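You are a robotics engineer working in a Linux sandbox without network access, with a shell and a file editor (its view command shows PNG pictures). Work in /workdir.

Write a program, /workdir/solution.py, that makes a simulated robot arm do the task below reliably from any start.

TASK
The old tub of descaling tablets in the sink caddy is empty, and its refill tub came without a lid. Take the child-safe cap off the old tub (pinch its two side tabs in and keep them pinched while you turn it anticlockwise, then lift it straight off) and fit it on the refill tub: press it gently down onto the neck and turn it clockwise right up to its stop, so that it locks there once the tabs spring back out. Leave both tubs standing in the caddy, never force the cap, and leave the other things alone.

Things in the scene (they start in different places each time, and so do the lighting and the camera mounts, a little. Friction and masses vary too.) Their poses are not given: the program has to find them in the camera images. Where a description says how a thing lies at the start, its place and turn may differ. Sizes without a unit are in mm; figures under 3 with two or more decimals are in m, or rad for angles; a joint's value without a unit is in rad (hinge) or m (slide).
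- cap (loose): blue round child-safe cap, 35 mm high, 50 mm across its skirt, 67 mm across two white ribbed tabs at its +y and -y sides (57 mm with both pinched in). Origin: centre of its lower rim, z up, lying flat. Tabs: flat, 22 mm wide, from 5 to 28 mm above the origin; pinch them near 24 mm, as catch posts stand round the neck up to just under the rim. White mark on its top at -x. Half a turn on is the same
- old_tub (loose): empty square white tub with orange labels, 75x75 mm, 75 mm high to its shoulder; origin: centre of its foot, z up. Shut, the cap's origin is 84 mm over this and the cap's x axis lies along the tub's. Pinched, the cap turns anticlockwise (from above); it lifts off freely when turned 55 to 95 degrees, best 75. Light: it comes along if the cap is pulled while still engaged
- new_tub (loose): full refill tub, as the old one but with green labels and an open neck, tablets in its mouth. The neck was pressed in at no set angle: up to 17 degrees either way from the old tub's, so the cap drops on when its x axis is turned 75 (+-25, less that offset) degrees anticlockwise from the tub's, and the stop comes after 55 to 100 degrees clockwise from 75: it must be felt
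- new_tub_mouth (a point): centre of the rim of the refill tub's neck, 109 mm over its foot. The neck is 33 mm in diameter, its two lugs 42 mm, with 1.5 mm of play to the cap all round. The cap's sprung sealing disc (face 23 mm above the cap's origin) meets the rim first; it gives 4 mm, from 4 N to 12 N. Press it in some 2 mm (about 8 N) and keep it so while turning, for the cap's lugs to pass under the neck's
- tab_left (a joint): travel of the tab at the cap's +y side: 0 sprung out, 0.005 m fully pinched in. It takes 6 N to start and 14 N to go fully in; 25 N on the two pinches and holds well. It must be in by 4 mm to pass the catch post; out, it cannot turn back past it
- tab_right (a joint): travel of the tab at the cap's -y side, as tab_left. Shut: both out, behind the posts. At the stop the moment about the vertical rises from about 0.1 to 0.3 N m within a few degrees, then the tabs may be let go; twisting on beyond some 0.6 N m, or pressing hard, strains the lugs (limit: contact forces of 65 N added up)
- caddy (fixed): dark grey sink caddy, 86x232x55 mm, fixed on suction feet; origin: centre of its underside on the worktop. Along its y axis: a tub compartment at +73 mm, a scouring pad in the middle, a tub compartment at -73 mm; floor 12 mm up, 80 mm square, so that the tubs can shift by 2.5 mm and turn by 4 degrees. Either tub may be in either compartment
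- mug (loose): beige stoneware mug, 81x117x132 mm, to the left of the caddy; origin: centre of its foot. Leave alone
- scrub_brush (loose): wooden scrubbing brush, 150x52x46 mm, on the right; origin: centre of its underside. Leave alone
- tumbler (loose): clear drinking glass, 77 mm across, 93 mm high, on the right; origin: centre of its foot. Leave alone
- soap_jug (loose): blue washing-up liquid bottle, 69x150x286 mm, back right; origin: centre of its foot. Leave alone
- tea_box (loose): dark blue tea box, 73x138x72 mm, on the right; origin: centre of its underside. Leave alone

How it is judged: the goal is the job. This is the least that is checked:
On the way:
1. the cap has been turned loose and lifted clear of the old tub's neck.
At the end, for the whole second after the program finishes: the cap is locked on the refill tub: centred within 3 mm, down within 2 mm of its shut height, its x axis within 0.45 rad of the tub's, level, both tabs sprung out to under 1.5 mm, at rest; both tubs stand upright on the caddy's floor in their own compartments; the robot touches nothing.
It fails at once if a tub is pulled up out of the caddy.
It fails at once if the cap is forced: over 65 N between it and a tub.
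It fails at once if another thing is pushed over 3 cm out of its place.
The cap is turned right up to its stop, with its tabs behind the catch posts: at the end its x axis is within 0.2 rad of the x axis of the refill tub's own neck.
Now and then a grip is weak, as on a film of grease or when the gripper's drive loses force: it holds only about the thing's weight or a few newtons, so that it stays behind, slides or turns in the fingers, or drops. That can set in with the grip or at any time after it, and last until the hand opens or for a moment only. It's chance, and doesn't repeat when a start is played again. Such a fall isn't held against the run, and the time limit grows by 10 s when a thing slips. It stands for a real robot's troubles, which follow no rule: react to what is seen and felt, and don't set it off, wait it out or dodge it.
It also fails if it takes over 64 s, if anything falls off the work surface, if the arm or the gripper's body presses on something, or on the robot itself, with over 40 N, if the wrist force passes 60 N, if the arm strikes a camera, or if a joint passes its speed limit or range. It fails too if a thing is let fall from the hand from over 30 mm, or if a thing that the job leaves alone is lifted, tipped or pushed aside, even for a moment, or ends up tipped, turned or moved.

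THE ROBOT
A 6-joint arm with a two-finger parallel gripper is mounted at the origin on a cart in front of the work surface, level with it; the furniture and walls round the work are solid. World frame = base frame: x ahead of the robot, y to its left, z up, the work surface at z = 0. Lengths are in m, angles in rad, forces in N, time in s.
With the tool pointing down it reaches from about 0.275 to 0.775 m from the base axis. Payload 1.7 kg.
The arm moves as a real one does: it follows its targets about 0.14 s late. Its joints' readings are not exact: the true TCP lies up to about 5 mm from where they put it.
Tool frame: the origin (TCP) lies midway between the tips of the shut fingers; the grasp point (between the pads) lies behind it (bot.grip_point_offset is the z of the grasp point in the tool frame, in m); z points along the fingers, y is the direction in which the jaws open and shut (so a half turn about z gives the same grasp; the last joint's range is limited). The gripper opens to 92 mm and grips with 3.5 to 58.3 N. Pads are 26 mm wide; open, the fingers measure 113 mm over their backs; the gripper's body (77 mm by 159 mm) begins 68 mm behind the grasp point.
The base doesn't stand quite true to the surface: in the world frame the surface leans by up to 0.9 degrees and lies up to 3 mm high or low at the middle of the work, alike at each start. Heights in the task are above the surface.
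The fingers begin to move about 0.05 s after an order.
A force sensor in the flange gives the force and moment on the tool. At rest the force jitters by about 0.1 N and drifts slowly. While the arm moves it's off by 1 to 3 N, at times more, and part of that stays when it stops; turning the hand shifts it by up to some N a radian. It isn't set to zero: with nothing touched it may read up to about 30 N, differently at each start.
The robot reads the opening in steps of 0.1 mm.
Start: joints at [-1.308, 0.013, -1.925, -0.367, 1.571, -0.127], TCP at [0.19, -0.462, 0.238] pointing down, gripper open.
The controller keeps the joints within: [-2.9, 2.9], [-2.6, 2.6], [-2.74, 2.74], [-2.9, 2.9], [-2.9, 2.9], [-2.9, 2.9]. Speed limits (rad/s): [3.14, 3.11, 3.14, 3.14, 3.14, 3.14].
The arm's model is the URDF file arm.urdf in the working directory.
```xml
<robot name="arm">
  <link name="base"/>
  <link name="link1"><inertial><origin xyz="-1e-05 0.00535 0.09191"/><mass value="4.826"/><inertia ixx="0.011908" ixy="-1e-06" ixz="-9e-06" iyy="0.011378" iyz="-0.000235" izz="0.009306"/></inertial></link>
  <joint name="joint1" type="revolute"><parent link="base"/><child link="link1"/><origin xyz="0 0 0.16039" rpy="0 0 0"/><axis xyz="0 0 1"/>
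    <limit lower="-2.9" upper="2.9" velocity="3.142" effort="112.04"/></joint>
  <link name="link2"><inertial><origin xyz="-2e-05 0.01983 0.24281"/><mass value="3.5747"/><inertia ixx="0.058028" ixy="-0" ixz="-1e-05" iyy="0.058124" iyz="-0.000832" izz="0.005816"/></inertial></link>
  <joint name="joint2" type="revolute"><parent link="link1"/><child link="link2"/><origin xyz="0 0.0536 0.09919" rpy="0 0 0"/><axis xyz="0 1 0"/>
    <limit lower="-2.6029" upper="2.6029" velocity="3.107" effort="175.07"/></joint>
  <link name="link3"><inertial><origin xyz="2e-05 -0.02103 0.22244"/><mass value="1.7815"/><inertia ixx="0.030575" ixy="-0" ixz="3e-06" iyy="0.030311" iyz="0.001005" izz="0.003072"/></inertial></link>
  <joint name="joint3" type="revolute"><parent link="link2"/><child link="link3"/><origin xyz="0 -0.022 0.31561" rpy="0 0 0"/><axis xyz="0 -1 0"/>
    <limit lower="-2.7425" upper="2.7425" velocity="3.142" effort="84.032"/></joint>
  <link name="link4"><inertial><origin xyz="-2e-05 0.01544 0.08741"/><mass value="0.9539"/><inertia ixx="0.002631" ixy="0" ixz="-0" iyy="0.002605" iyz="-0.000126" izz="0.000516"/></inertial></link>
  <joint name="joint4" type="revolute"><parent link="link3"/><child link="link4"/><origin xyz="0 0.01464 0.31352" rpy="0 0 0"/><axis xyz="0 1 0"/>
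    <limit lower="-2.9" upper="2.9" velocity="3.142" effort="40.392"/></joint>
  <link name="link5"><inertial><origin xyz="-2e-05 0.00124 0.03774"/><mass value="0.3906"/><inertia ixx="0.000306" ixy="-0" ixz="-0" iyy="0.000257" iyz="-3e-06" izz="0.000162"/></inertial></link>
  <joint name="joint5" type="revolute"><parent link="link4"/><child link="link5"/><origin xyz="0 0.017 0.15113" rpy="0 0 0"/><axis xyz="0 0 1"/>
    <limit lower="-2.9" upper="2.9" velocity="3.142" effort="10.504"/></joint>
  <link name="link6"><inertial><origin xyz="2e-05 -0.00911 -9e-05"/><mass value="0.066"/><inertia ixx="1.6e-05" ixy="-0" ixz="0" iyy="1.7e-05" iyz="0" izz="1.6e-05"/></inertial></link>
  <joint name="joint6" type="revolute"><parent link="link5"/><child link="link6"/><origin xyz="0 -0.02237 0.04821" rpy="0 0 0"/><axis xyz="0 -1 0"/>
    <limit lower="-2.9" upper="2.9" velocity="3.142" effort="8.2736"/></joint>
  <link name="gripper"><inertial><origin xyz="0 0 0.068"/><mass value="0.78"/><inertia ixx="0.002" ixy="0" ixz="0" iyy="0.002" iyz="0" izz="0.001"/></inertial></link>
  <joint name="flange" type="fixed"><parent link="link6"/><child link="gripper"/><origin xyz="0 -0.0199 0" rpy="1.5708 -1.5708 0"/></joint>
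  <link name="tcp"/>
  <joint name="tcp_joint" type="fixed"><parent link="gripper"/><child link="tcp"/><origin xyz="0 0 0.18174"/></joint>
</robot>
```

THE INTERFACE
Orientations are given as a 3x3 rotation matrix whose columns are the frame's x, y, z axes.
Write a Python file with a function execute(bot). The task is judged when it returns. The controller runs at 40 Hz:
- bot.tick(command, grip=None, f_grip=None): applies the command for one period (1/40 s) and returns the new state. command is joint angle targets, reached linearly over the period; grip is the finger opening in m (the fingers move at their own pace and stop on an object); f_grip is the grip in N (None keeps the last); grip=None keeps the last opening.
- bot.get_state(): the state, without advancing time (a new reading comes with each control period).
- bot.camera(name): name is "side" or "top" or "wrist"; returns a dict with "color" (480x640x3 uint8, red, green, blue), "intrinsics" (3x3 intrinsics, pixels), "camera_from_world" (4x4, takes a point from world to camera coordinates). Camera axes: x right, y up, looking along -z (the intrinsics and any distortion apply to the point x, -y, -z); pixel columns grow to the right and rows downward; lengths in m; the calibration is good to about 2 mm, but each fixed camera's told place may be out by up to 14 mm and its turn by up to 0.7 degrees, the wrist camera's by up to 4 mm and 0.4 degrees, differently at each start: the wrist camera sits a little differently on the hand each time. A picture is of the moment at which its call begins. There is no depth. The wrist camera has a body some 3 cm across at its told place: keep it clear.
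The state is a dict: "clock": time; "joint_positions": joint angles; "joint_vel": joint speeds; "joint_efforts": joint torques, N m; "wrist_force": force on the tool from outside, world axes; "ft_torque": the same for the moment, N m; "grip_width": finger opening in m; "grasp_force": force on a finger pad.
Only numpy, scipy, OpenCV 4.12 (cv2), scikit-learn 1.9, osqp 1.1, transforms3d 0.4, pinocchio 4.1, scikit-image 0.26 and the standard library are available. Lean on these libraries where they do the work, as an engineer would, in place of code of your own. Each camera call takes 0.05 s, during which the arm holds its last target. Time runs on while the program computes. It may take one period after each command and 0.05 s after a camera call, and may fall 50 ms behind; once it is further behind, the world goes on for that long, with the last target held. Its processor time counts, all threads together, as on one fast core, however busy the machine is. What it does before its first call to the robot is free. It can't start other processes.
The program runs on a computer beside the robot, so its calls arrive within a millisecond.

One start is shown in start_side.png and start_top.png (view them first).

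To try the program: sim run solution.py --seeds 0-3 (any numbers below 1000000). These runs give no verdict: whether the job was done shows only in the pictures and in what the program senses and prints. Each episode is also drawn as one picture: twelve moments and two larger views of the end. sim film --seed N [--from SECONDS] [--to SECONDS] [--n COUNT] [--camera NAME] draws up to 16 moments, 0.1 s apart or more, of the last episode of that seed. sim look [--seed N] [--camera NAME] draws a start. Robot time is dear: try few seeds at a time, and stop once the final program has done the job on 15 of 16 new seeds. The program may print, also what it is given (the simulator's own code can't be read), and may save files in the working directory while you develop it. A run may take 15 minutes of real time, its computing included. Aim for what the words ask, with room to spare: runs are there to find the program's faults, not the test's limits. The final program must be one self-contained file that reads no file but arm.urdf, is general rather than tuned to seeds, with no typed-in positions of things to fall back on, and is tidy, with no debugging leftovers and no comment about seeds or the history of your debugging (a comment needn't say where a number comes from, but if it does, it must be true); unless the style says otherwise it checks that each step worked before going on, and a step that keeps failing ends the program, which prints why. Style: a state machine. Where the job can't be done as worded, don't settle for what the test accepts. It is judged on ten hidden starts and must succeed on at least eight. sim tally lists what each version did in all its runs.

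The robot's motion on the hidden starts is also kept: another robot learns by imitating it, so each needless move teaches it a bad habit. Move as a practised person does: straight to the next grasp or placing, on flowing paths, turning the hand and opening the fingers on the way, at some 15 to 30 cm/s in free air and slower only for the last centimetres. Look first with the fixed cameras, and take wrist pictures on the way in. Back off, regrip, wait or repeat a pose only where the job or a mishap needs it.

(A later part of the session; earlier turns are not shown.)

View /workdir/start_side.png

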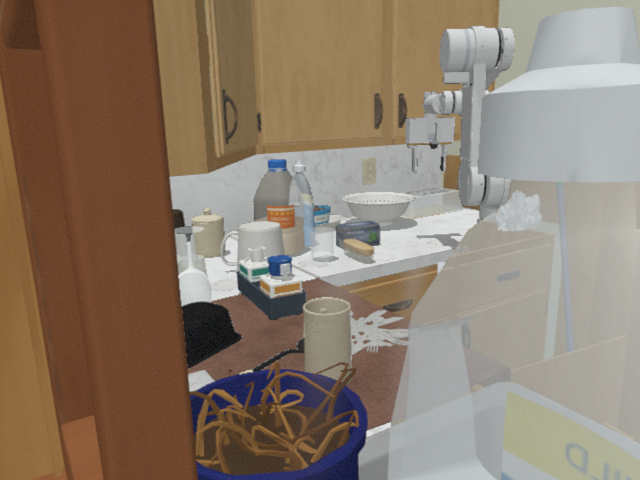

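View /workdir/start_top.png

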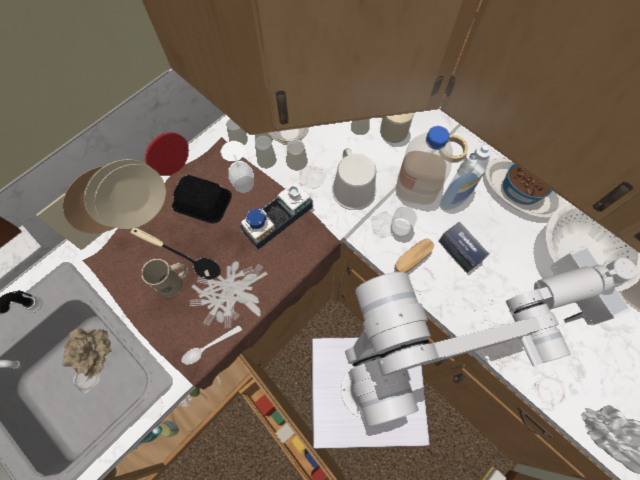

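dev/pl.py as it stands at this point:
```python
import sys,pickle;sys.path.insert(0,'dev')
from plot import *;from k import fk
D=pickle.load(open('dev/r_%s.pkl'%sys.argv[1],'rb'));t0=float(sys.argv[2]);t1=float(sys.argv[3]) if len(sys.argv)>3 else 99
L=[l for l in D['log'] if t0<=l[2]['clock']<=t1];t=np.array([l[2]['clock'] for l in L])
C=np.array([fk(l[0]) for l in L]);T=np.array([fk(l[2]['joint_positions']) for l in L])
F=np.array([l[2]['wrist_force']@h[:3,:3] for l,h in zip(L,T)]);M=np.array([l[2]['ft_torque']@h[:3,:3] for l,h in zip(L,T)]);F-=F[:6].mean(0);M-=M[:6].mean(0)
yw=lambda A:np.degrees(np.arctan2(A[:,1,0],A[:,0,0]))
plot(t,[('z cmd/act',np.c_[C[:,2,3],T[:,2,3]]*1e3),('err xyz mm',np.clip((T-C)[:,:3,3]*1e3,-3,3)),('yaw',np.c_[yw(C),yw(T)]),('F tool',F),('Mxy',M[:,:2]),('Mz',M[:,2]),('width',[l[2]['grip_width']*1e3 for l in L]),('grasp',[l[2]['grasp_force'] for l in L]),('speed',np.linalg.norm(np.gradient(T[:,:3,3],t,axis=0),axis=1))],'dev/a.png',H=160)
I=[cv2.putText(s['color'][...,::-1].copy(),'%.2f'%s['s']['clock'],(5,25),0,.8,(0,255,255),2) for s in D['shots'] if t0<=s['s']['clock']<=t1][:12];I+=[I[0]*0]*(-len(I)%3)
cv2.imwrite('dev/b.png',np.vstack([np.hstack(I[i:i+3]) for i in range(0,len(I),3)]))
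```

```bash
cd /workdir; python dev/pl.py 75b8 4 8; cp dev/a.png dev/c.png; cp dev/b.png dev/d.png; python dev/pl.py 2f27 3.5 7.5; python - <<'E'
import pickle,cv2,numpy as np
D=pickle.load(open('dev/p0.pkl','rb'))
f=lambda a:(255*(a/255)**.6).astype(np.uint8)
cv2.imwrite('dev/e.png',np.vstack([cv2.resize(f(D[n]['color'][y:y+160,x:x+360,::-1]),None,fx=5,fy=5,interpolation=cv2.INTER_CUBIC) for n,x,y in(('side',140,50),('top',140,20))]))
E
```

View /workdir/dev/c.png

View /workdir/dev/d.png

View /workdir/dev/a.png

View /workdir/dev/e.png

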